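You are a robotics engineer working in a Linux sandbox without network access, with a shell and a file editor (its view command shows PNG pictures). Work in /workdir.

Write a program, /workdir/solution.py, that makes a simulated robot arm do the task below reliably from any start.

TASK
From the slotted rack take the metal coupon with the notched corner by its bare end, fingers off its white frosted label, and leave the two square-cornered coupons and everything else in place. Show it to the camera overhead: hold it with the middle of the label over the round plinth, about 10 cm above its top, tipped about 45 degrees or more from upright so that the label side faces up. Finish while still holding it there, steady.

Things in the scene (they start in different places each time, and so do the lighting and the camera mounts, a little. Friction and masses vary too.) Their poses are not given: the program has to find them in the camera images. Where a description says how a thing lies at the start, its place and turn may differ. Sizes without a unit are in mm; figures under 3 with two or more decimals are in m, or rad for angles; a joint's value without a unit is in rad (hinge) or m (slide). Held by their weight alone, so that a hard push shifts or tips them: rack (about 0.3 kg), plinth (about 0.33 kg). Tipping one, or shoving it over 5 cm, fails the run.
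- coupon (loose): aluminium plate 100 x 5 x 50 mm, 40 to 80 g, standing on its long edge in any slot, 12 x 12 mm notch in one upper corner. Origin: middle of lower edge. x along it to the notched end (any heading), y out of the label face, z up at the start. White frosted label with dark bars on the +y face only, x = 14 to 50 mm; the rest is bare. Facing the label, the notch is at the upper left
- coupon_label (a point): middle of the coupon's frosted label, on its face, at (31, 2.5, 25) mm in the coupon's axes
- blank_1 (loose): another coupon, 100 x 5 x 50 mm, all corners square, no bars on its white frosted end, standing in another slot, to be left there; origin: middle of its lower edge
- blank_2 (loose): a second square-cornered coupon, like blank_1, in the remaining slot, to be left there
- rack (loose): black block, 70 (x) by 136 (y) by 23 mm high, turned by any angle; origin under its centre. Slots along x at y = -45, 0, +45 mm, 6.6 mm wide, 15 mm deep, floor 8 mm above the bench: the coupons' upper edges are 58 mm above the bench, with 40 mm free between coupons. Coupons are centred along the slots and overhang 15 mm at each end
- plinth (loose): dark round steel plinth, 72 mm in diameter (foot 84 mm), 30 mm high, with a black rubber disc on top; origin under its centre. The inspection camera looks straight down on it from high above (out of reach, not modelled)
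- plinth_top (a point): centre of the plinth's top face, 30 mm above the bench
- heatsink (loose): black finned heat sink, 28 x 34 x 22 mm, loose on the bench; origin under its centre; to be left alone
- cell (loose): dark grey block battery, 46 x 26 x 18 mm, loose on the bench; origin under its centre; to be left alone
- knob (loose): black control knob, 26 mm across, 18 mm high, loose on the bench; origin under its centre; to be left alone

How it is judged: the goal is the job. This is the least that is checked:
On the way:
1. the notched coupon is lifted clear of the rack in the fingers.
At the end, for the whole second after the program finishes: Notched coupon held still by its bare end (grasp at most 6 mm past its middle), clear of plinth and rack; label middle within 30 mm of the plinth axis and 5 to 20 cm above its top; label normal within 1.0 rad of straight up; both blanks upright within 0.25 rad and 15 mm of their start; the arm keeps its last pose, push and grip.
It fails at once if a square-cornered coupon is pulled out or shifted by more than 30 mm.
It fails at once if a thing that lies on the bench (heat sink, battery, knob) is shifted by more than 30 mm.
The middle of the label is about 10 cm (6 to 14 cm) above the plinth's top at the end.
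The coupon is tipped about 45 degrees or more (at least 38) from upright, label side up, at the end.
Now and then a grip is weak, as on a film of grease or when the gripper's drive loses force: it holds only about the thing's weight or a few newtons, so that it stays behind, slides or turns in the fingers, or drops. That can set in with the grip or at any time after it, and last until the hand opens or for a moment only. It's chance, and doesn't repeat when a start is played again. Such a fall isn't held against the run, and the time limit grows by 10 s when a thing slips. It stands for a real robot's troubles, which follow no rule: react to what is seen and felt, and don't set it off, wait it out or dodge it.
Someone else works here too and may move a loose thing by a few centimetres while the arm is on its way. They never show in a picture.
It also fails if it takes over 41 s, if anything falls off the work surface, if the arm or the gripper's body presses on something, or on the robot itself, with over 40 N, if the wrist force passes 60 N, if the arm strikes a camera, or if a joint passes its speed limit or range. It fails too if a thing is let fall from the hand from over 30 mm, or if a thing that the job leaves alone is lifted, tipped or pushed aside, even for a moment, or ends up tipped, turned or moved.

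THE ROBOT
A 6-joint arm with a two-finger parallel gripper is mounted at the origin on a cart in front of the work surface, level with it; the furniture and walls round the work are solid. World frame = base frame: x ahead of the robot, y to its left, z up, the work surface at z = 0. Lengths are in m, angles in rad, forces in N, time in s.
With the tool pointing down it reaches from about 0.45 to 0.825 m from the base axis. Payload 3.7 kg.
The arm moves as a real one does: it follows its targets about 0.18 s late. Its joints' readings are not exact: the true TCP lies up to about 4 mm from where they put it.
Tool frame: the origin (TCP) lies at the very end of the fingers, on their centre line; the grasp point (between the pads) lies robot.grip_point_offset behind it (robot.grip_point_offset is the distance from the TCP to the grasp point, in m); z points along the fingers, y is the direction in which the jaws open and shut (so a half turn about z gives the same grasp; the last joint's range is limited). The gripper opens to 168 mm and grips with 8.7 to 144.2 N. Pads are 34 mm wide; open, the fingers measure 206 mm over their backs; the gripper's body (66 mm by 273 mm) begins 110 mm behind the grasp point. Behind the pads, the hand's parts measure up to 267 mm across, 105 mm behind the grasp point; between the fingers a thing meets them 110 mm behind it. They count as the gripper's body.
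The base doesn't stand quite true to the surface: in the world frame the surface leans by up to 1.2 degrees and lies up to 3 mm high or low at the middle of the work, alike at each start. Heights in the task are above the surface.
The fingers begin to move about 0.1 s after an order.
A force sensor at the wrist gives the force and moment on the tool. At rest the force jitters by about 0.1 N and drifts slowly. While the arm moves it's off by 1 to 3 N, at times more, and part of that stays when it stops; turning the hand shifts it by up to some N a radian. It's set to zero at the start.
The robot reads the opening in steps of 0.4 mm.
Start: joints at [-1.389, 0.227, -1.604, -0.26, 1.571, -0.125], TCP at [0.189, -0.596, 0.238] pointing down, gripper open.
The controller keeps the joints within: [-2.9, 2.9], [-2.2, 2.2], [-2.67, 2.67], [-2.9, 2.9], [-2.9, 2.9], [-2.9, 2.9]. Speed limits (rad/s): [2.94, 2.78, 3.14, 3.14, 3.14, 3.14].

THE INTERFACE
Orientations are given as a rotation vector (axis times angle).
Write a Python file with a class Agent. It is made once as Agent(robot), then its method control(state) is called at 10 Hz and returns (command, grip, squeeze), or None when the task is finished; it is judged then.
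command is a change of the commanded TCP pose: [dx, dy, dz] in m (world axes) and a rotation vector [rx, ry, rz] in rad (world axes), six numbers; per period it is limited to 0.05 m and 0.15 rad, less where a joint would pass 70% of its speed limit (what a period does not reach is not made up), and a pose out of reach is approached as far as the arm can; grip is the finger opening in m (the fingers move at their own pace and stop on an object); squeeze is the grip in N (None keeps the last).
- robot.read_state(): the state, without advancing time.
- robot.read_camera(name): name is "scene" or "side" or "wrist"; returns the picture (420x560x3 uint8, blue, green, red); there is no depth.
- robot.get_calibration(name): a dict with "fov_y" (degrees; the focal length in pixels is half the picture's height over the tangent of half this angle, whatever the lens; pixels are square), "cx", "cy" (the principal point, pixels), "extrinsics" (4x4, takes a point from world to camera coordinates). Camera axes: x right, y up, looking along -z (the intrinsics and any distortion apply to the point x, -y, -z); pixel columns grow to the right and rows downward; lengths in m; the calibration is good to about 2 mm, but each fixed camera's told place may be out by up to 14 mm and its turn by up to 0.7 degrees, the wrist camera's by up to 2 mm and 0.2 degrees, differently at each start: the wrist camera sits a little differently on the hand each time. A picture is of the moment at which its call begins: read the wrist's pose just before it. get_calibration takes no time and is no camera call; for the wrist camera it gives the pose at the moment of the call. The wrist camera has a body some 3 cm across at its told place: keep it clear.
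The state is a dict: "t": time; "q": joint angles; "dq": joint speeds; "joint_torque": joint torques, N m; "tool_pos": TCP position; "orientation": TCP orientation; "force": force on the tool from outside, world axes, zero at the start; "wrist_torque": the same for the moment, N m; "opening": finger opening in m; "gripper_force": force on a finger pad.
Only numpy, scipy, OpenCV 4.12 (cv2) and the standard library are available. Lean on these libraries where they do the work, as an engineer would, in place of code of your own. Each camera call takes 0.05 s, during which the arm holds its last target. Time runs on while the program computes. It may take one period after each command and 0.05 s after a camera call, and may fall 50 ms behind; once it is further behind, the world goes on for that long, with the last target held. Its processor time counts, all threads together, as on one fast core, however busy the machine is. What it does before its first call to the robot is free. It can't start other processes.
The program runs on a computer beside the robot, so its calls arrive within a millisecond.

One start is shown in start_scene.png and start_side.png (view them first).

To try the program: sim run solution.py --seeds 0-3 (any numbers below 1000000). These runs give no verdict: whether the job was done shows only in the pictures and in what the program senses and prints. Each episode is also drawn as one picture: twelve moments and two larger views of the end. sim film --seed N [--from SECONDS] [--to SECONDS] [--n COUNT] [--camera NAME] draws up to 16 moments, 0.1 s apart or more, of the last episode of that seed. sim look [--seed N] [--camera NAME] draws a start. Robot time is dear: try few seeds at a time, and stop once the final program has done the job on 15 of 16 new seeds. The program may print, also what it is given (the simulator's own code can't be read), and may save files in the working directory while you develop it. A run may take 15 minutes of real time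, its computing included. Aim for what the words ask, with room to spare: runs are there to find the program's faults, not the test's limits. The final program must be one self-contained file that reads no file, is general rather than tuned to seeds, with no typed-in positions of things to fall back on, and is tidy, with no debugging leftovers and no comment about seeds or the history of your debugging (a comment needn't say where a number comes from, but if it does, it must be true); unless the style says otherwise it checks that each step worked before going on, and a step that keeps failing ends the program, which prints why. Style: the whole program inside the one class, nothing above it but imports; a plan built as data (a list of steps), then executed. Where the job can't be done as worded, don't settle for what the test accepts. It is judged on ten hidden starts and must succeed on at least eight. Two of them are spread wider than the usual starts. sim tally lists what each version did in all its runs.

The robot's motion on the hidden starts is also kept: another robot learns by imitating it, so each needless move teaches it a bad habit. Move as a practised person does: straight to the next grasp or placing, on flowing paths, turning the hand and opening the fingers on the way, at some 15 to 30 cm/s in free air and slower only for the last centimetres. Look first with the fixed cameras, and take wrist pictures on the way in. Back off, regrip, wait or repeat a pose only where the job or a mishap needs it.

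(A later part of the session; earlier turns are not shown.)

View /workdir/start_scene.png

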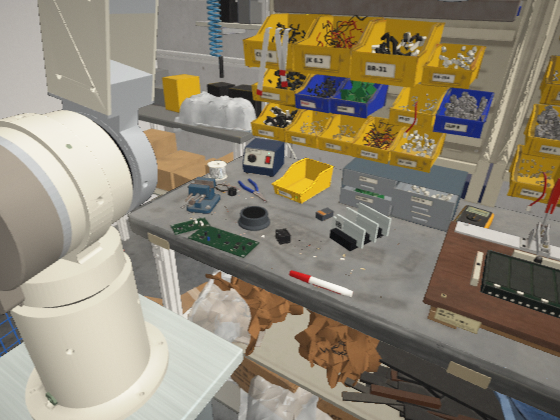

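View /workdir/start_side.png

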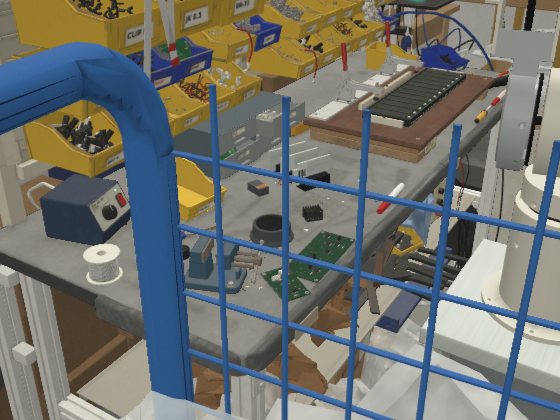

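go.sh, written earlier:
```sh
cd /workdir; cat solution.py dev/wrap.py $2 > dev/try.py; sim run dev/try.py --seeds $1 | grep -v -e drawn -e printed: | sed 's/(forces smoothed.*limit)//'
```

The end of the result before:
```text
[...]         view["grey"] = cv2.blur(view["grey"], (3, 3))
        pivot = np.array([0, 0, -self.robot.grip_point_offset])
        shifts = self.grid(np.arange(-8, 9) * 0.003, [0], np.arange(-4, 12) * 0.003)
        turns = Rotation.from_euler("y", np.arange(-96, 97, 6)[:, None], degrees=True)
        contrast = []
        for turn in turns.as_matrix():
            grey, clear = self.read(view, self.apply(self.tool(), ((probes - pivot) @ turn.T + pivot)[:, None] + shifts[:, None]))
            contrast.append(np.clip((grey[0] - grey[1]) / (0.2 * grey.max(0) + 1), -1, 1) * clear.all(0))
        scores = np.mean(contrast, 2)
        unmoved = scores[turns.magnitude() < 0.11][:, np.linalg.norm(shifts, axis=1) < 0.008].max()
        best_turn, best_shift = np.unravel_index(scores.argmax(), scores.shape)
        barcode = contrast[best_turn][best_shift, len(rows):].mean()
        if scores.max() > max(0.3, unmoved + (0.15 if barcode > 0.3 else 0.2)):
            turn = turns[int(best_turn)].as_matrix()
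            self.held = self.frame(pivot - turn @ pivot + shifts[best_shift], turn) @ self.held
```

```bash
cd /workdir && sed -n 315,560p solution.py
```

```bash
cd /workdir && sed -n 560,755p solution.py; cat dev/go.sh; ls dev; cat dev/wrap*.py 2>/dev/null | head -80
```

```text
        if self.in_sight(np.r_[self.rack[:2], self.EDGE_TOP]):
            view = self.snap("wrist")
            self.track_rack(view)
            self.place_coupon()
            self.track_plinth(view)

    def watch_lying(self):
        coupon, fit, seen = self.fit_lying(self.snap("wrist"), self.coupon)
        if fit > 0.8 and seen > 0.5:
            self.coupon = coupon

    def watch_hand(self):
        self.track_plinth(self.snap("wrist"))
        return "coupon lost" if self.lost() else None

    def in_sight(self, point):
        x, y, z = self.apply(np.linalg.inv(self.tool()), point) - self.CAMERA
        return abs(y) < 0.9 * z and -0.62 * z < x < 0.45 * z

    def count_notch(self, view):
        self.votes += self.notch_votes(view, self.rack)
        slot, end = np.unravel_index(self.votes.argmax(), self.votes.shape)
        self.notch = (slot, 2 * end - 1)
        self.place_coupon()

    def place_coupon(self):
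        slot, end = self.notch
        in_rack = self.flat_frame(self.slide, self.SLOTS[slot], self.SLOT_FLOOR, 0 if end > 0 else np.pi)
        self.coupon = self.flat_frame(*self.rack) @ in_rack

    def track_rack(self, view):
        rack, fit, seen = self.fit_rack(view, self.rack)
        # Even a fair fit is checked by a search: a pose that is out along the slots still matches all long edges.
        if fit < 0.95 and seen > 0.25:
            yaws = self.rack[3] + np.radians(np.arange(-25, 26, 5))
            other = self.locate_rack(view, self.rack[:2] - 0.06, self.rack[:2] + 0.06, self.rack[2], yaws)
            if other[1] > fit + 0.05 and other[2] > 0.35:
                rack, fit, seen = other
        found = fit > 0.55 and seen > 0.25
        if found:
            self.rack, self.rack_seen_at = rack, self.state["t"]
            if not self.touched:
                self.count_notch(view)
        return found

    def track_plinth(self, view):
        if self.in_sight(self.plinth):
            plinth, fit, seen = self.locate_plinth(self.without_rack(view), self.plinth[:2] - 0.06, self.plinth[:2] + 0.06)
            if fit > 0.65 and seen > 0.35:
                self.plinth, self.plinth_seen_at = plinth, self.state["t"]

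    def in_slot(self, view):
        """Whether the coupon's bright upper edge is over its slot; notes how far it has slid along it."""
        if not self.track_rack(view):
            return False
        slot, end = self.notch
        xs = np.arange(-0.09, 0.0905, 0.001)
        spots = self.grid(xs, self.SLOTS[slot] + np.array([-0.002, 0, 0.002]), [self.EDGE_TOP])
        blanks = self.grid(np.linspace(-0.04, 0.04, 20), np.delete(self.SLOTS, slot), [self.EDGE_TOP])
        (grey, clear), (known, known_clear) = (self.read(view, self.apply(self.flat_frame(*self.rack), p)) for p in (spots, blanks))
        if not known_clear.any():
            return False
        lit = np.where(grey.reshape(-1, 3).max(1) > 0.85 * np.median(known[known_clear]), 1, -1) * clear.reshape(-1, 3).all(1)
        slides = np.arange(-0.03, 0.0305, 0.001)
        covered = np.abs(xs - slides[:, None]) <= 0.05
        best = np.argmax(covered @ lit - 100 * np.abs(slides))
        if covered[best] @ lit < max(15, 0.6 * covered[best] @ np.abs(lit)):
            return False
        self.slide = slides[best] if abs(slides[best]) > 0.004 else 0.0
        self.place_coupon()
        return True

    # ---- choosing poses

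    def grasp_pose(self, above=0.0):
        """Hand pose on the coupon in its slot. The style is kept unless the coupon turns out to be elsewhere."""
        if self.style is None or np.linalg.norm(self.coupon[:2, 3] - self.styled_for) > 0.008:
            self.style, self.styled_for = self.choose_grasp(), self.coupon[:2, 3].copy()
        return self.slot_pose(*self.style) + (0, 0, above, 0, 0, 0)

    def slot_pose(self, near, pitch):
        along = np.arctan2(self.coupon[1, 0], self.coupon[0, 0])
        heading = near + self.wrap(2 * (along - near)) / 2
        pose = np.r_[0, 0, 0, -pitch * np.sin(heading), pitch * np.cos(heading), heading]
        point = self.apply(self.coupon, (self.GRASP_X, 0, self.GRASP_Z + 0.015 * abs(np.sin(pitch))))
        pose[:3] = point + self.robot.grip_point_offset * self.turn(pose)[:, 2]
        return pose

    def choose_grasp(self):
        """Least turning, with the wrist camera leading and the hand pitched only if the shelf or the reach asks for it."""
        def cost(style):
            pose = self.slot_pose(*style)
            cramped = 150 * max(0, 0.008 - self.shelf_room(pose)) + 15 * max(0, -self.shelf_room(pose + (0, 0, 0.05, 0, 0, 0)))
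            return 0.3 * abs(pose[5] - self.pose[5]) + abs(pose[5] - 0.55) + 2 * abs(style[1]) + self.strain(pose) + cramped

        headings = [self.style[0]] if self.style else [-np.pi / 4, np.pi / 2]
        best = min(((near, pitch) for near in headings for pitch in np.radians(np.arange(-25, 26, 5))), key=cost)
        return self.slot_pose(*best)[5], best[1]

    def pick_pose(self, above):
        """Hand pose square to the lying coupon, with the fingertips this far over its underside."""
        x, z = self.style
        sign = np.sign(self.coupon[2, 1])
        along, up = self.coupon[:3, 0], sign * self.coupon[:3, 1]
        tool = self.frame(self.apply(self.coupon, (x, sign * (above - 0.0025), z)), np.c_[along, np.cross(along, up), -up])
        pose = self.pose_of(tool)
        if sign > 0:
            pose[5] = self.wrap(2 * pose[5]) / 2
        else:  # Turning it over needs the wrist camera over the label end, as far as the last joint allows.
            base = self.joints(pose)[0]
            pose[5] = base + np.clip(self.wrap(pose[5] - base), -2.8, 2.8)
        return pose

    def choose_pick(self, view):
        """The place along the bare end where the open fingers have the most room."""
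        centre = self.apply(self.coupon, (0, 0, 0.025))
        low, cell = centre[:2] - 0.12, 0.002
        light, _, clear = self.top_down(view, low, low + 0.24, self.rack[2] + 0.005, cell)
        clutter = np.float32(clear & (light < 0.65))
        to_rack = np.linalg.inv(self.flat_frame(*self.rack))

        def cost(style):
            x, z = style
            sides = np.outer((-1, 1), self.WIDE_OPENING / 2 + np.linspace(0, 0.019, 5)).ravel()
            tips = self.apply(self.coupon, self.grid(x + np.linspace(-0.019, 0.019, 9), [0], z + sides))
            on_plinth = np.linalg.norm(tips[:, :2] - self.plinth[:2], axis=1) < 0.043
            on_rack = (np.abs(self.apply(to_rack, tips)[:, :2]) < (0.052, 0.07)).all(1)
            on_clutter = self.sample(clutter, (tips[:, :2] - low) / cell)
            return 30 * np.mean(on_plinth | on_rack) + 5 * on_clutter.mean() + 10 * abs(x + 0.024) + 20 * abs(z - 0.025)

        return min(((x, z) for x in np.arange(-0.06, -0.007, 0.004) for z in (0.023, 0.025, 0.027)), key=cost)

    def on_plinth(self, yaw):
        """The coupon lying label down on the plinth, with its bare end well over the rim."""
        return self.flat_frame(*self.plinth, yaw) @ self.flat_frame(-0.018, 0, self.PLINTH_TOP, 0) @ self.face_up(-1)

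    def pitched_pose(self, coupon):
        """Hand pose across the lying coupon's width, leaning out over its bare end."""
        along = coupon[:2, 0]
        pose = np.r_[0, 0, 0, self.FLIP_PITCH * np.array([along[1], -along[0]]), np.arctan2(along[1], along[0])]
        pose[:3] = self.apply(coupon, (-0.034, 0, 0.025)) + self.robot.grip_point_offset * self.turn(pose)[:, 2]
        return pose

    def choose_laying(self):
        """Yaw on the plinth: the pitched hand is to lean to the left, away from the rack and clear of the shelf."""
        def cost(yaw):
            pose = self.pitched_pose(self.on_plinth(yaw))
            return abs(yaw + np.pi / 2) + self.strain(pose) + 200 * max(0, 0.008 - self.shelf_room(pose))

        return min(np.radians(np.arange(-100, -34, 5)), key=cost)

    def show_point(self):
        return self.plinth + (0, 0, self.PLINTH_TOP + self.SHOW_HEIGHT)

    def show_pose(self, heading):
        """Hand pose with the label over the plinth, leaning away so that the label is open to the camera above."""
        upright = self.turn(np.r_[np.zeros(5), heading]) @ self.held[:3, :3]
        away = upright[:2, 0 if upright[2, 1] > 0.85 else 1]
        tilt = max(np.radians(20), self.SHOW_TILT - np.arcsin(np.clip(upright[2, 1], -1, 1)))
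        pose = np.r_[0, 0, 0, tilt * np.array([away[1], -away[0]]) / np.linalg.norm(away), heading]
        pose[:3] = self.show_point() - self.turn(pose) @ self.apply(self.held, self.LABEL)
        return pose

    def label_camera(self, turn):
        """With the hand turned so: the cosine under which the better placed fixed camera sees the label, and its name."""
        rays = {name: eye - self.show_point() for name, eye in self.eyes.items()}
        return max((turn @ self.held[:3, 1] @ ray / np.linalg.norm(ray), name) for name, ray in rays.items())

    def choose_show(self):
        """Least turning that keeps clear of the shelf and leaves the label in a fixed camera's view."""
        def cost(heading):
            pose = self.show_pose(heading)
            edge_on = max(0, 0.42 - self.label_camera(self.turn(pose))[0])
            return abs(heading - self.pose[5]) + self.strain(pose) + 60 * max(0, 0.05 - self.shelf_room(pose)) + 4 * edge_on

        headings = self.pose[5] + np.radians(np.arange(-140, 141, 5))
        return min(headings[np.abs(headings) < 2.4], key=cost)

    def joints(self, pose):
        """Inverse kinematics, on the elbow-up branch that the arm starts in."""
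        shoulder, offset, upper, fore, wrist_link, hand = 0.3096, 0.078, 0.3346, 0.3257, 0.2302, 0.3134
        turn = self.turn(pose)
        wrist = pose[:3] - hand * turn[:, 2]
        q1 = np.arctan2(wrist[1], wrist[0]) - np.arcsin(offset / max(np.hypot(*wrist[:2]), offset))
        out, across = np.array([np.cos(q1), np.sin(q1), 0]), np.array([-np.sin(q1), np.cos(q1), 0])
        link = np.cross(turn[:, 2], across)
        link /= np.linalg.norm(link)
        end = wrist - wrist_link * link - (0, 0, shoulder)
        bend = np.arccos(np.clip(((end @ out) ** 2 + end[2] ** 2 - upper ** 2 - fore ** 2) / (2 * upper * fore), -1, 1))
        q2 = np.arctan2(end @ out, end[2]) - np.arctan2(fore * np.sin(bend), upper + fore * np.cos(bend))
        q4 = np.pi / 2 + np.arctan2(-link[2], link @ out) - q2 - bend
        q5 = np.arccos(-turn[:, 2] @ across)
        q6 = np.arctan2(np.cross(link, turn[:, 0]) @ turn[:, 2], link @ turn[:, 0])
        return np.array([q1, q2, -bend, q4, q5, q6])

    def strain(self, pose):
        """Penalty for folding or stretching the arm far, or nearing a joint's limit or the wrist's singularity."""
        q = self.joints(pose)
        return 20 * np.maximum(0, [-q[2] - 2.45, q[2] + 0.6, -q[3] - 1.7, abs(q[4] - np.pi / 2) - 1.1, abs(q[5]) - 2.6]).sum()

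    def shelf_room(self, pose):
        """Free distance from the gripper's body and the wrist camera to the shelf behind the bench."""
        hand = np.vstack([self.grid((-0.034, 0.034), (-0.137, 0.137), (-0.117, -0.19, -0.265)),
                          self.grid(*zip(self.CAMERA - 0.02, self.CAMERA + 0.02))])
        points = pose[:3] + hand @ self.turn(pose).T
        return np.min(np.interp(points[:, 2], *self.SHELF) - points[:, 0])

    # ---- moving

    def glide(self, goal, speed, end_velocity=(0, 0, 0), watch=None):
        """Moves to goal() at about this mean speed, on a cubic that is planned anew in each period.

        watch() runs in each period; a complaint from it ends the move and is returned.
        """
        def time_for(gap):
            return max(np.linalg.norm(gap[:3]) / speed, np.linalg.norm(gap[3:]) / 0.75)

        end_rate = np.r_[end_velocity, 0, 0, 0]
        aim = goal()
        if time_for(aim - self.pose) < 0.03 and not self.rate.any():
            return None
        left = max(time_for(aim - self.pose), 0.3)
        while left > 1e-3:
            complaint = watch() if watch else None
            if complaint:
                return complaint
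            previous, aim = aim, goal()
            gap = aim - self.pose
            period = self.period()
            left = max(left, time_for(gap) / 1.35, min(0.8, 25 * np.linalg.norm((aim - previous)[:3])))
            left = period if left < 1.5 * period else left
            s = period / left
            square = 3 * gap - left * (2 * self.rate + end_rate)
            cube = left * (self.rate + end_rate) - 2 * gap
            command, share = self.step(left * self.rate * s + square * s ** 2 + cube * s ** 3, period)
            self.rate = share * (self.rate + (2 * square * s + 3 * cube * s ** 2) / left)
            left -= period * (1 if left > period else share)
            yield command

    def period(self):
        return 0.1 + 0.05 * self.pictures

    def stay(self):
        self.rate = np.zeros(6)
        return self.step(np.zeros(6), self.period())[0]
```

```text

    def step(self, change, period):
        """The command for one period, and the share of the change that the speed limits allow.

        Near the shelf the hand leans back towards the robot; down in the rack, no further than
        the coupon can tip in its slot.
        """
        back = np.array([0, 0, 0, 0, -1.0, 0])
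        over_slot = 0 if self.rack is None else self.pose[2] + change[2] - self.rack[2] - 0.048
        most = 0.5 if self.lying else min(0.5, np.radians(5) + 12 * max(0, over_slot))
        need = 0.0
        while need < most and min(self.shelf_room(self.pose + k * change + need * back) for k in (1, 2)) < 0.005:
            need += 0.01
        lean_change = np.clip(need - self.lean, -0.4 * period, 0.6 * period)
        target = self.pose + change + (self.lean + lean_change) * back
        joint_step = np.abs(self.wrap(self.joints(target) - self.joints(self.sent))).max()
        wanted = self.command(self.sent, target)
        share = 1 / max(1, np.linalg.norm(wanted[:3]) / 0.048, np.linalg.norm(wanted[3:]) / 0.145, joint_step / 0.18)
        self.pose = self.pose + share * change
        self.lean += share * lean_change
        before, self.sent = self.sent, self.pose + self.lean * back
        return self.command(before, self.sent), share

    def command(self, start, end):
        return np.r_[(end - start)[:3], Rotation.from_matrix(self.turn(end) @ self.turn(start).T).as_rotvec()]

    # ---- geometry

    def tool(self):
        return self.frame(self.state["tool_pos"], Rotation.from_rotvec(self.state["orientation"]).as_matrix())

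    @staticmethod
    def turn(pose):
        c, s = np.cos(pose[5]), np.sin(pose[5])
        return cv2.Rodrigues(np.array([pose[3], pose[4], 0.0]))[0] @ np.array([[c, s, 0], [s, -c, 0], [0, 0, -1]])

    @staticmethod
    def pose_of(tool):
        tilt = Rotation.align_vectors([tool[:3, 2]], [(0, 0, -1)])[0]
        side = tilt.inv().apply(tool[:3, 0])
        return np.r_[tool[:3, 3], tilt.as_rotvec()[:2], np.arctan2(side[1], side[0])]

    @staticmethod
    def frame(position, rotation):
        pose = np.eye(4)
        pose[:3, :3], pose[:3, 3] = rotation, position
        return pose

    def flat_frame(self, x, y, z, yaw):
        c, s = np.cos(yaw), np.sin(yaw)
        return self.frame((x, y, z), [[c, -s, 0], [s, c, 0], [0, 0, 1]])

    @staticmethod
    def apply(matrix, points):
        return np.asarray(points) @ matrix[:3, :3].T + matrix[:3, 3]

    @staticmethod
    def wrap(angle):
        return (angle + np.pi) % (2 * np.pi) - np.pi

    @staticmethod
    def grid(xs, ys, zs):
        return np.stack(np.meshgrid(xs, ys, zs, indexing="ij"), -1).reshape(-1, 3).astype(float)

    @staticmethod
    def blocked(points, eye, boxes):
        """Which points have one of the axis-aligned boxes between them and the eye."""
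        hits = (np.asarray(boxes)[None] - points[:, None, None]) / ((eye - points)[:, None, None] + 1e-12)
        return (hits.max(2).min(2) > np.maximum(hits.min(2).max(2), 0) + 1e-4).any(1)

    # ---- pictures

    def snap(self, name):
        """A picture with its projection matrix, the eye's place and a mask of the usable pixels."""
        self.state = self.robot.read_state()
        calibration = self.robot.get_calibration(name)
        colour = self.robot.read_camera(name).astype(np.float32)
        self.pictures += 1
        extrinsics = np.array(calibration["extrinsics"], float)
        extrinsics[0, 3] += self.camera_shift if name == "wrist" else 0
        focal = colour.shape[0] / 2 / np.tan(np.radians(calibration["fov_y"]) / 2)
        lens = np.array([[focal, 0, -calibration["cx"]], [0, -focal, -calibration["cy"]], [0, 0, -1]])
        view = {"name": name, "P": lens @ extrinsics[:3], "eye": np.linalg.inv(extrinsics)[:3, 3], "focal": focal,
                "colour": colour, "grey": cv2.cvtColor(colour, cv2.COLOR_BGR2GRAY)}
        self.mask(view)
        return view

    def mask(self, view):
        """Marks as clear all but the hand, and the blue fence in front of the side camera."""
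        view["clear"] = np.ones_like(view["grey"])
        if view["name"] == "side":
            view["clear"] = cv2.erode(np.float32(view["colour"][..., 0] < 1.45 * view["colour"][..., 2] + 5), None)
        gap = self.state["opening"] / 2
        body = (-0.035, -0.137, -0.135 if view["name"] == "wrist" else -0.265), (0.035, 0.137, -0.119)
        self.hide(view, self.tool(), body)
        for side in (-1, 1):
            self.hide(view, self.tool(), ((-0.019, side * (gap - 0.001), -0.122), (0.019, side * (gap + 0.021), 0.002)))

    def hide(self, view, pose, box):
        corners = self.apply(pose, self.grid(*zip(*box)))
        if (self.apply(view["P"], corners)[:, 2] > 0.02).all():
            cv2.fillConvexPoly(view["clear"], cv2.convexHull(np.int32(self.project(view, corners))), 0)

    def without_rack(self, view):
        view = dict(view, clear=view["clear"].copy())
        for box in self.rack_boxes():
            self.hide(view, self.flat_frame(*self.rack), np.add(box, [[-0.003], [0.003]]))
        return view

    def project(self, view, points):
        rays = self.apply(view["P"], points)
        return rays[..., :2] / np.maximum(rays[..., 2:], 1e-3)

    @staticmethod
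    def sample(image, pixels):
        return cv2.remap(image, np.float32(pixels).reshape(-1, pixels.shape[-2], 2), None, cv2.INTER_LINEAR).reshape(pixels.shape[:-1])

    def read(self, view, points):
        """Grey level at world points, and whether each is in clear view."""
        pixels = self.project(view, points)
        return self.sample(view["grey"], pixels), self.sample(view["clear"], pixels) > 0.99

    def top_down(self, view, low, high, z, cell):
        """The picture laid on a level plane, relative to the bench's colour.

        Returns a map that is high only for white, one that is low only for black, and the clear mask.
        """
        size = tuple(int(n) for n in np.round((high - low) / cell) + 1)
        plane = view["P"] @ np.array([[cell, 0, low[0]], [0, cell, low[1]], [0, 0, z], [0, 0, 1]])
        colour, clear = (cv2.warpPerspective(view[key], plane, size, flags=cv2.INTER_LINEAR | cv2.WARP_INVERSE_MAP)
                         for key in ("colour", "clear"))
        clear = clear > 0.99
        if clear.any():
            colour /= np.maximum(np.median(colour[clear][::7], axis=0), 1)
        blue, green, red = cv2.split(colour)
        most, least = cv2.max(cv2.max(blue, green), red), cv2.min(cv2.min(blue, green), red)
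        return least, most + 2 * (most - least), clear

    @staticmethod
    def mean_under(image, offsets, cell):
        reach = int(np.abs(offsets).max() / cell) + 1
        kernel = np.zeros((2 * reach + 1,) * 2, np.float32)
        cells = np.round(offsets[:, :2] / cell).astype(int) + reach
        np.add.at(kernel, (cells[:, 1], cells[:, 0]), 1 / len(offsets))
        return cv2.filter2D(np.float32(image), -1, kernel, borderType=cv2.BORDER_CONSTANT)

    def fit_edges(self, view, model, pose_for, start, trust):
        """Fits pose_for(parameters) so that the model's edges lie on the picture's.

        model(eye) gives rows of point, outward direction, edge direction and sign (1 if the inside
        is the brighter side). trust holds each parameter near its start. Returns the parameters,
        the rows, and for each row whether it was in clear view, had an edge nearby, and fitted.
        """
        parameters = np.array(start, float)
        scale = view["focal"] / np.linalg.norm(view["eye"] - pose_for(parameters)[:3, 3])
        for reach in (max(2.0, round(scale * 0.004)), 2.0, 1.5):
            pose = pose_for(parameters)
            rows = model(self.apply(np.linalg.inv(pose), view["eye"]))
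            pixels, outside, ahead = (self.project(view, self.apply(pose, rows[:, :3] + 1e-3 * step))
                                      for step in (0, rows[:, 3:6], rows[:, 6:9]))
            normal = (ahead - pixels)[:, ::-1] * (1, -1) / (np.linalg.norm(ahead - pixels, axis=1, keepdims=True) + 1e-9)
            normal *= np.sign(np.sum(normal * (outside - pixels), 1))[:, None]
            steps = np.arange(-reach - 1, reach + 1.01, 0.5)
            lines = pixels[:, None] + steps[:, None] * normal[:, None]
            profile = self.sample(view["grey"], lines)
            slope = (profile[:, :-3] - profile[:, 3:]) * rows[:, 9:10]
            at = np.argmax(slope[:, 1:-1], 1) + 1
            before, peak, after = (slope[np.arange(len(at)), at + k] for k in (-1, 0, 1))
            offset = steps[at] + 0.75 + 0.25 * (after - before) / np.maximum(2 * peak - before - after, 1e-3)
            clear = self.sample(view["clear"], lines).min(1) > 0.99
            found = clear & (peak > 10) & (peak >= before) & (peak >= after)
            edges, weight = pixels + np.where(found, offset, 0)[:, None] * normal, found * np.minimum(peak / 40, 1)

            def misfit(p):
                return np.sum((self.project(view, self.apply(pose_for(p), rows[:, :3])) - edges) * normal, 1)

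            parameters = least_squares(lambda p: np.r_[misfit(p) * weight, (p - start) * trust], parameters, loss="soft_l1",
                                       f_scale=0.4, x_scale="jac", max_nfev=8, ftol=1e-3).x
        return parameters, rows, clear, found, found & (np.abs(misfit(parameters)) < 0.9)

    def calibrate_wrist(self):
        """Finds the wrist camera's sideways offset from the mirror symmetry of the two green pads."""
        view = self.snap("wrist")
        blue, green, red = cv2.split(view["colour"])
        green = green - (red + blue) / 2
        pads = self.apply(self.tool(), [(0.008, side * (self.state["opening"] / 2 + 0.008), -0.059) for side in (-1, 1)])
        left, right = sorted(self.project(view, pads).tolist())
        mirrored = cv2.flip(cv2.getRectSubPix(green, (25, 25), left), 1)
        match = cv2.matchTemplate(cv2.getRectSubPix(green, (49, 25), right), mirrored, cv2.TM_CCOEFF_NORMED)[0]
        at = match[1:-1].argmax() + 1
        if match[at] > 0.8:
            shift = at - 12 + 0.5 * (match[at + 1] - match[at - 1]) / (2 * match[at] - match[at - 1] - match[at + 1])
            self.camera_shift += shift / 2 * np.linalg.norm(pads[1] - pads[0]) / (right[0] - left[0])

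    # ---- seeing the rack

cd /workdir; cat solution.py dev/wrap.py $2 > dev/try.py; sim run dev/try.py --seeds $1 | grep -v -e drawn -e printed: | sed 's/(forces smoothed.*limit)//'
a.png
b.png
cloud.py
drop.py
drop2.py
ed.py
ends.py
go.sh
head.py
kin.py
lg.py
logs
looks
off.py
probe.py
scene.png
shelf.py
shelf_1799218939639.pkl
side.png
start_1799218591952.pkl
start_1799218842211.pkl
start_1799218842263.pkl
start_1799218842403.pkl
start_1799218843215.pkl
start_1799218846138.pkl
start_1799218846337.pkl
start_1799218846644.pkl
start_1799218847599.pkl
start_1799218850332.pkl
start_1799218850432.pkl
start_1799218850768.pkl
start_1799218851719.pkl
start_1799218854492.pkl
start_1799218854531.pkl
start_1799218854921.pkl
start_1799218855989.pkl
start_1799218858218.pkl
start_1799218858286.pkl
start_1799218858639.pkl
stay.py
survey.py
survey_1799218715844.pkl
t1.py
t10.py
t11.py
t12.py
t13.py
t14.py
t15.py
t16.py
t17.py
t18.py
t19.py
t2.py
t20.py
t21.py
t22.py
t3.py
t4.py
t5.py
t6.py
t7.py
t8.py
t9.py
try.py
vis.py
wrap.py


import pickle, time
_Base = Agent
class _Spy:
    def __init__(s, r): s.r=r; s.grip_point_offset=r.grip_point_offset; s.pics=[]
    def read_state(s): return s.r.read_state()
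    def get_calibration(s,n): return s.r.get_calibration(n)
    def read_camera(s,n):
        st=s.r.read_state(); c=s.r.get_calibration(n); im=s.r.read_camera(n); s.pics.append((n,im,c,st)); return im
class Agent(_Base):
    def __init__(s, robot):
        np.set_printoptions(precision=4,suppress=True,linewidth=200)
        s._f=open('/workdir/dev/logs/%d_%d.pkl'%(time.time()*1000,np.random.default_rng().integers(1e6)),'wb')
        super().__init__(_Spy(robot))
    def control(s, st):
        out=super().control(st)
        keep={k:getattr(s,k,None) for k in ('sent','rack','coupon','held','plinth','camera_shift','notch','lean','grip')}
        pickle.dump((st,keep,s.robot.pics),s._f); s._f.flush(); s.robot.pics=[]
        return out
    def confirm(s):
        r=yield from super().confirm()
        c=s.tool()@s.held; print('confirm t=%.1f'%s.state['t'],'label off',(s.apply(c,s.LABEL)-s.show_point())*1e3,'tip %.0f'%np.degrees(np.arcsin(c[2,1])),'votes',np.sort(s.votes.ravel())[-2:].round(1),'F %.0f'%s.state['gripper_force'],'room %.3f'%s.shelf_room(s.sent),'lean %.2f'%s.lean)
        return r
```

```bash
cd /workdir && cat dev/t9.py dev/lg.py; ls -t dev/logs | head -5; sim tally | tail -15; cat > /tmp/p.py <<'E'
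import pickle,glob,sys,numpy as np
np.set_printoptions(precision=3,suppress=True,linewidth=200)
for f in sorted(glob.glob('/workdir/dev/logs/*.pkl'))[-2:]:
    h=open(f,'rb'); print(f)
    while True:
        try: st,k,p=pickle.load(h)
        except EOFError: break
        print('%.2f'%st['t'],st['tool_pos'],k['rack'],k['plinth'],[x[0] for x in p])
E
python3 /tmp/p.py
```

```text
from off import *
np.set_printoptions(precision=1)
L=load(int(sys.argv[1]));t0=float(sys.argv[2])
for st,k,ps in L:
    if st['t']>t0: print('%.2f'%st['t'],st['tool_pos']*1e3,k['sent']*[1e3,1e3,1e3,57,57,57],'%.1f %.1f'%(st['opening']*1e3,st['gripper_force']),st['force'],k['rack']*[1e3,1e3,1e3,57],k['notch'])
W=[p for st,k,ps in L for p in ps if p[0]=='wrist' and p[3]['t']>t0]
ims=[cv2.putText(W[j][1][:310].copy(),'%.2f'%W[j][3]['t'],(5,20),0,.7,(0,0,255),2) for j in np.linspace(0,len(W)-1,12).astype(int)]
cv2.imwrite('dev/a.png',np.vstack([np.hstack(ims[i:i+3]) for i in (0,3,6,9)]))
import pickle,glob
def load(i):
    f=open(sorted(glob.glob('/workdir/dev/logs/*'))[i],'rb');o=[]
    while True:
        try:o.append(pickle.load(f))
        except Exception:return o
1799221603599_677645.pkl
1799221603586_80332.pkl
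1799221452944_563985.pkl
1799221308528_562312.pkl
1799221260717_474352.pkl
versions 1-10: 50 runs
version 11, dev/try.py: 4 runs, on seeds 21,23-25; peak wrist force 6 N, highest fall 0 mm, largest shift of a thing to be left alone 1 mm
version 12, dev/try.py: 4 runs, on seeds 21,23-25; peak wrist force 5 N, highest fall 82 mm, largest shift of a thing to be left alone 9 mm
version 13, dev/try.py: 2 runs, on seeds 25,27; peak wrist force 63 N, highest fall 51 mm, largest shift of a thing to be left alone 1 mm
version 14, dev/try.py: 2 runs, on seeds 23,25; peak wrist force 4 N, highest fall 0 mm, largest shift of a thing to be left alone 0 mm
version 15, dev/try.py: 2 runs, on seeds 25,27; peak wrist force 13 N, highest fall 67 mm, largest shift of a thing to be left alone 4 mm
version 16, dev/try.py: 2 runs, on seeds 30-31; peak wrist force 4 N, highest fall 0 mm, largest shift of a thing to be left alone 2 mm
version 17, dev/try.py: 2 runs, on seeds 30,32; peak wrist force 3 N, highest fall 0 mm, largest shift of a thing to be left alone 1 mm
version 18, dev/try.py: 1 runs, on seeds 30; peak wrist force 4 N, highest fall 0 mm, largest shift of a thing to be left alone 1 mm
version 19, solution.py: 8 runs, on seeds 200-207; peak wrist force 4 N, highest fall 0 mm, largest shift of a thing to be left alone 3 mm
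version 20, dev/try.py: 1 runs, on seeds 201; peak wrist force 3 N, highest fall 0 mm, largest shift of a thing to be left alone 0 mm
version 21, solution.py as it stands: 8 runs, on seeds 300-307; peak wrist force 4 N, highest fall 0 mm, largest shift of a thing to be left alone 2 mm
version 22, dev/try.py: 2 runs, on seeds 301,306; peak wrist force 3 N, highest fall 0 mm, largest shift of a thing to be left alone 0 mm
/workdir/dev/logs/1799221603586_80332.pkl
0.00 [ 0.189 -0.595  0.238] [ 0.58  -0.211 -0.     2.485] [ 0.467 -0.019 -0.   ] ['wrist', 'scene']
0.28 [ 0.189 -0.595  0.238] [ 0.58  -0.211 -0.     2.485] [ 0.467 -0.019 -0.   ] []
0.38 [ 0.191 -0.593  0.237] [ 0.58  -0.211 -0.     2.485] [ 0.467 -0.019 -0.   ] []
0.47 [ 0.197 -0.588  0.236] [ 0.58  -0.211 -0.     2.485] [ 0.467 -0.019 -0.   ] []
0.57 [ 0.205 -0.581  0.235] [ 0.58  -0.211 -0.     2.485] [ 0.467 -0.019 -0.   ] []
0.68 [ 0.215 -0.572  0.233] [ 0.58  -0.211 -0.     2.485] [ 0.467 -0.019 -0.   ] []
0.78 [ 0.227 -0.561  0.231] [ 0.58  -0.211 -0.     2.485] [ 0.467 -0.019 -0.   ] []
0.88 [ 0.241 -0.548  0.228] [ 0.58  -0.211 -0.     2.485] [ 0.467 -0.019 -0.   ] []
0.97 [ 0.256 -0.534  0.224] [ 0.58  -0.211 -0.     2.485] [ 0.467 -0.019 -0.   ] []
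1.07 [ 0.273 -0.519  0.221] [ 0.58  -0.211 -0.     2.485] [ 0.467 -0.019 -0.   ] []
1.18 [ 0.291 -0.502  0.217] [ 0.58  -0.211 -0.     2.485] [ 0.467 -0.019 -0.   ] []
1.27 [ 0.31  -0.485  0.212] [ 0.58  -0.211 -0.     2.485] [ 0.467 -0.019 -0.   ] []
1.38 [ 0.33  -0.466  0.207] [ 0.58  -0.211 -0.     2.485] [ 0.467 -0.019 -0.   ] []
1.48 [ 0.351 -0.448  0.202] [ 0.578 -0.205 -0.007  2.494] [ 0.467 -0.019 -0.   ] ['wrist']
1.62 [ 0.379 -0.421  0.195] [ 0.578 -0.206 -0.006  2.492] [ 0.467 -0.019 -0.   ] ['wrist']
1.77 [ 0.409 -0.394  0.187] [ 0.578 -0.206 -0.006  2.496] [ 0.467 -0.019 -0.   ] ['wrist']
1.93 [ 0.44  -0.365  0.176] [ 0.578 -0.206 -0.006  2.497] [ 0.467 -0.019 -0.   ] ['wrist']
2.08 [ 0.47  -0.336  0.165] [ 0.578 -0.206 -0.006  2.497] [ 0.467 -0.019 -0.   ] ['wrist']
2.23 [ 0.497 -0.308  0.153] [ 0.578 -0.206 -0.007  2.498] [ 0.467 -0.019 -0.   ] ['wrist']
2.38 [ 0.523 -0.283  0.141] [ 0.578 -0.207 -0.007  2.5  ] [ 0.467 -0.019 -0.   ] ['wrist']
2.52 [ 0.546 -0.261  0.128] [ 0.578 -0.207 -0.007  2.501] [ 0.467 -0.019 -0.   ] ['wrist']
2.67 [ 0.565 -0.244  0.116] [ 0.578 -0.207 -0.008  2.501] [ 0.467 -0.019 -0.   ] ['wrist']
2.83 [ 0.579 -0.23   0.103] [ 0.578 -0.207 -0.008  2.503] [ 0.467 -0.019 -0.   ] ['wrist']
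2.98 [ 0.588 -0.221  0.09 ] [ 0.578 -0.207 -0.008  2.505] [ 0.467 -0.019 -0.   ] ['wrist']
3.12 [ 0.591 -0.218  0.078] [ 0.578 -0.207 -0.008  2.504] [ 0.467 -0.019 -0.   ] ['wrist']
3.27 [ 0.593 -0.219  0.067] [ 0.578 -0.207 -0.009  2.505] [ 0.467 -0.019 -0.   ] ['wrist']
3.42 [ 0.593 -0.218  0.053] [ 0.578 -0.207 -0.009  2.503] [ 0.467 -0.019 -0.   ] ['wrist']
3.58 [ 0.593 -0.219  0.04 ] [ 0.578 -0.207 -0.008  2.502] [ 0.467 -0.019 -0.   ] ['wrist']
3.73 [ 0.593 -0.219  0.03 ] [ 0.578 -0.207 -0.008  2.502] [ 0.467 -0.019 -0.   ] []
3.83 [ 0.593 -0.219  0.027] [ 0.578 -0.207 -0.008  2.502] [ 0.467 -0.019 -0.   ] []
3.92 [ 0.593 -0.219  0.026] [ 0.578 -0.207 -0.008  2.502] [ 0.467 -0.019 -0.   ] []
4.03 [ 0.593 -0.219  0.026] [ 0.578 -0.207 -0.008  2.502] [ 0.467 -0.019 -0.   ] ['wrist']
4.17 [ 0.593 -0.219  0.026] [ 0.578 -0.207 -0.008  2.502] [ 0.467 -0.019 -0.   ] ['wrist']
4.33 [ 0.592 -0.218  0.028] [ 0.578 -0.207 -0.008  2.502] [ 0.467 -0.019 -0.   ] ['wrist']
4.47 [ 0.593 -0.219  0.039] [ 0.578 -0.207 -0.008  2.502] [ 0.467 -0.019 -0.   ] ['wrist']
4.62 [ 0.593 -0.218  0.055] [ 0.578 -0.207 -0.008  2.502] [ 0.467 -0.019 -0.   ] ['wrist']
4.78 [ 0.592 -0.219  0.078] [ 0.578 -0.207 -0.008  2.502] [ 0.467 -0.019 -0.   ] ['wrist']
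4.92 [ 0.59  -0.215  0.097] [ 0.578 -0.207 -0.008  2.502] [ 0.467 -0.019 -0.   ] ['wrist']
5.08 [ 0.584 -0.2    0.11 ] [ 0.578 -0.207 -0.008  2.502] [ 0.467 -0.019 -0.   ] ['wrist']
5.22 [ 0.574 -0.175  0.119] [ 0.578 -0.207 -0.008  2.502] [ 0.467 -0.019 -0.   ] ['wrist']
5.38 [ 0.562 -0.146  0.124] [ 0.578 -0.207 -0.008  2.502] [ 0.467 -0.019 -0.   ] ['wrist']
5.53 [ 0.55  -0.118  0.126] [ 0.578 -0.207 -0.008  2.502] [ 0.467 -0.019 -0.   ] ['wrist']
5.67 [ 0.538 -0.09   0.128] [ 0.578 -0.207 -0.008  2.502] [ 0.467 -0.019 -0.   ] ['wrist']
5.83 [ 0.528 -0.065  0.129] [ 0.578 -0.207 -0.008  2.502] [ 0.467 -0.019 -0.   ] ['wrist']
5.97 [ 0.52  -0.044  0.129] [ 0.578 -0.207 -0.008  2.502] [ 0.478 -0.006 -0.003] ['wrist']
6.12 [ 0.516 -0.035  0.129] [ 0.578 -0.207 -0.008  2.502] [ 0.477 -0.007 -0.006] ['wrist']
6.28 [ 0.515 -0.035  0.13 ] [ 0.578 -0.207 -0.008  2.502] [ 0.476 -0.008 -0.006] ['wrist', 'scene', 'wrist']
6.53 [ 0.516 -0.034  0.13 ] [ 0.578 -0.207 -0.008  2.502] [ 0.476 -0.008 -0.006] ['wrist']
6.67 [ 0.522 -0.024  0.125] [ 0.578 -0.207 -0.008  2.502] [ 0.477 -0.008 -0.006] ['wrist']
6.83 [ 0.524 -0.019  0.123] [ 0.578 -0.207 -0.008  2.502] [ 0.477 -0.008 -0.006] ['wrist', 'scene']
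/workdir/dev/logs/1799221603599_677645.pkl
0.00 [ 0.189 -0.595  0.238] [ 0.536 -0.236 -0.     2.297] [ 0.493  0.003 -0.   ] ['wrist', 'scene']
0.28 [ 0.189 -0.595  0.238] [ 0.536 -0.236 -0.     2.297] [ 0.493  0.003 -0.   ] []
0.38 [ 0.191 -0.593  0.236] [ 0.536 -0.236 -0.     2.297] [ 0.493  0.003 -0.   ] []
0.47 [ 0.197 -0.587  0.235] [ 0.536 -0.236 -0.     2.297] [ 0.493  0.003 -0.   ] []
0.57 [ 0.206 -0.579  0.234] [ 0.536 -0.236 -0.     2.297] [ 0.493  0.003 -0.   ] []
0.68 [ 0.217 -0.569  0.232] [ 0.536 -0.236 -0.     2.297] [ 0.493  0.003 -0.   ] []
0.78 [ 0.229 -0.557  0.228] [ 0.536 -0.236 -0.     2.297] [ 0.493  0.003 -0.   ] []
0.88 [ 0.243 -0.544  0.225] [ 0.536 -0.236 -0.     2.297] [ 0.493  0.003 -0.   ] []
0.97 [ 0.259 -0.529  0.22 ] [ 0.536 -0.236 -0.     2.297] [ 0.493  0.003 -0.   ] []
1.07 [ 0.276 -0.512  0.216] [ 0.536 -0.236 -0.     2.297] [ 0.493  0.003 -0.   ] []
1.18 [ 0.295 -0.494  0.21 ] [ 0.536 -0.236 -0.     2.297] [ 0.493  0.003 -0.   ] ['wrist']
1.32 [ 0.321 -0.469  0.203] [ 0.566 -0.245 -0.008  2.281] [ 0.493  0.003 -0.   ] ['wrist']
1.48 [ 0.349 -0.442  0.194] [ 0.553 -0.23  -0.009  2.292] [ 0.493  0.003 -0.   ] ['wrist']
1.62 [ 0.38  -0.413  0.184] [ 0.553 -0.23  -0.009  2.292] [ 0.493  0.003 -0.   ] ['wrist']
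1.77 [ 0.413 -0.384  0.173] [ 0.553 -0.23  -0.008  2.291] [ 0.493  0.003 -0.   ] ['wrist']
1.93 [ 0.444 -0.355  0.16 ] [ 0.553 -0.23  -0.009  2.291] [ 0.493  0.003 -0.   ] ['wrist']
2.08 [ 0.474 -0.327  0.146] [ 0.553 -0.231 -0.009  2.293] [ 0.493  0.003 -0.   ] ['wrist']
2.23 [ 0.501 -0.302  0.133] [ 0.553 -0.231 -0.009  2.297] [ 0.493  0.003 -0.   ] ['wrist']
2.38 [ 0.524 -0.28   0.119] [ 0.553 -0.231 -0.009  2.296] [ 0.493  0.003 -0.   ] ['wrist']
2.52 [ 0.543 -0.263  0.106] [ 0.553 -0.231 -0.009  2.294] [ 0.493  0.003 -0.   ] ['wrist']
2.67 [ 0.556 -0.251  0.092] [ 0.553 -0.231 -0.009  2.297] [ 0.493  0.003 -0.   ] ['wrist']
2.83 [ 0.562 -0.245  0.077] [ 0.553 -0.232 -0.009  2.299] [ 0.493  0.003 -0.   ] ['wrist']
2.98 [ 0.565 -0.245  0.065] [ 0.553 -0.232 -0.009  2.3  ] [ 0.493  0.003 -0.   ] ['wrist']
3.12 [ 0.565 -0.244  0.05 ] [ 0.553 -0.232 -0.009  2.3  ] [ 0.493  0.003 -0.   ] ['wrist']
3.27 [ 0.565 -0.245  0.038] [ 0.553 -0.232 -0.009  2.299] [ 0.493  0.003 -0.   ] ['wrist']
3.42 [ 0.564 -0.245  0.028] [ 0.553 -0.232 -0.009  2.299] [ 0.493  0.003 -0.   ] []
3.52 [ 0.564 -0.245  0.025] [ 0.553 -0.232 -0.009  2.299] [ 0.493  0.003 -0.   ] []
3.62 [ 0.565 -0.245  0.024] [ 0.553 -0.232 -0.009  2.299] [ 0.493  0.003 -0.   ] []
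3.73 [ 0.565 -0.245  0.024] [ 0.553 -0.232 -0.009  2.299] [ 0.493  0.003 -0.   ] ['wrist']
3.88 [ 0.565 -0.245  0.024] [ 0.553 -0.232 -0.009  2.299] [ 0.493  0.003 -0.   ] ['wrist']
4.03 [ 0.564 -0.244  0.026] [ 0.553 -0.232 -0.009  2.299] [ 0.493  0.003 -0.   ] ['wrist']
4.17 [ 0.565 -0.245  0.037] [ 0.553 -0.232 -0.009  2.299] [ 0.493  0.003 -0.   ] ['wrist']
4.33 [ 0.565 -0.244  0.053] [ 0.553 -0.232 -0.009  2.299] [ 0.493  0.003 -0.   ] ['wrist']
4.47 [ 0.564 -0.245  0.076] [ 0.553 -0.232 -0.009  2.299] [ 0.493  0.003 -0.   ] ['wrist']
4.62 [ 0.565 -0.242  0.097] [ 0.553 -0.232 -0.009  2.299] [ 0.493  0.003 -0.   ] ['wrist']
4.78 [ 0.563 -0.227  0.109] [ 0.553 -0.232 -0.009  2.299] [ 0.493  0.003 -0.   ] ['wrist']
4.92 [ 0.561 -0.203  0.118] [ 0.553 -0.232 -0.009  2.299] [ 0.493  0.003 -0.   ] ['wrist']
5.08 [ 0.559 -0.174  0.125] [ 0.553 -0.232 -0.009  2.299] [ 0.493  0.003 -0.   ] ['wrist']
5.22 [ 0.556 -0.144  0.128] [ 0.553 -0.232 -0.009  2.299] [ 0.493  0.003 -0.   ] ['wrist']
5.38 [ 0.551 -0.112  0.13 ] [ 0.553 -0.232 -0.009  2.299] [ 0.493  0.003 -0.   ] ['wrist']
5.53 [ 0.548 -0.081  0.131] [ 0.553 -0.232 -0.009  2.299] [ 0.493  0.003 -0.   ] ['wrist']
5.67 [ 0.546 -0.051  0.131] [ 0.553 -0.232 -0.009  2.299] [ 0.493  0.003 -0.   ] ['wrist']
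5.83 [ 0.543 -0.024  0.131] [ 0.553 -0.232 -0.009  2.299] [ 0.493  0.003 -0.   ] ['wrist']
5.97 [ 0.542 -0.007  0.13 ] [ 0.553 -0.232 -0.009  2.299] [ 0.493  0.003 -0.   ] ['wrist']
6.12 [ 0.541 -0.003  0.13 ] [ 0.553 -0.232 -0.009  2.299] [ 0.479 -0.001 -0.001] ['wrist', 'scene', 'wrist']
6.38 [ 0.541 -0.003  0.132] [ 0.553 -0.232 -0.009  2.299] [ 0.479 -0.002 -0.002] ['wrist']
6.53 [ 0.531 -0.006  0.129] [ 0.553 -0.232 -0.009  2.299] [ 0.478 -0.003 -0.005] ['wrist']
6.67 [ 0.529 -0.007  0.131] [ 0.553 -0.232 -0.009  2.299] [ 0.477 -0.004 -0.006] ['wrist', 'scene']
```

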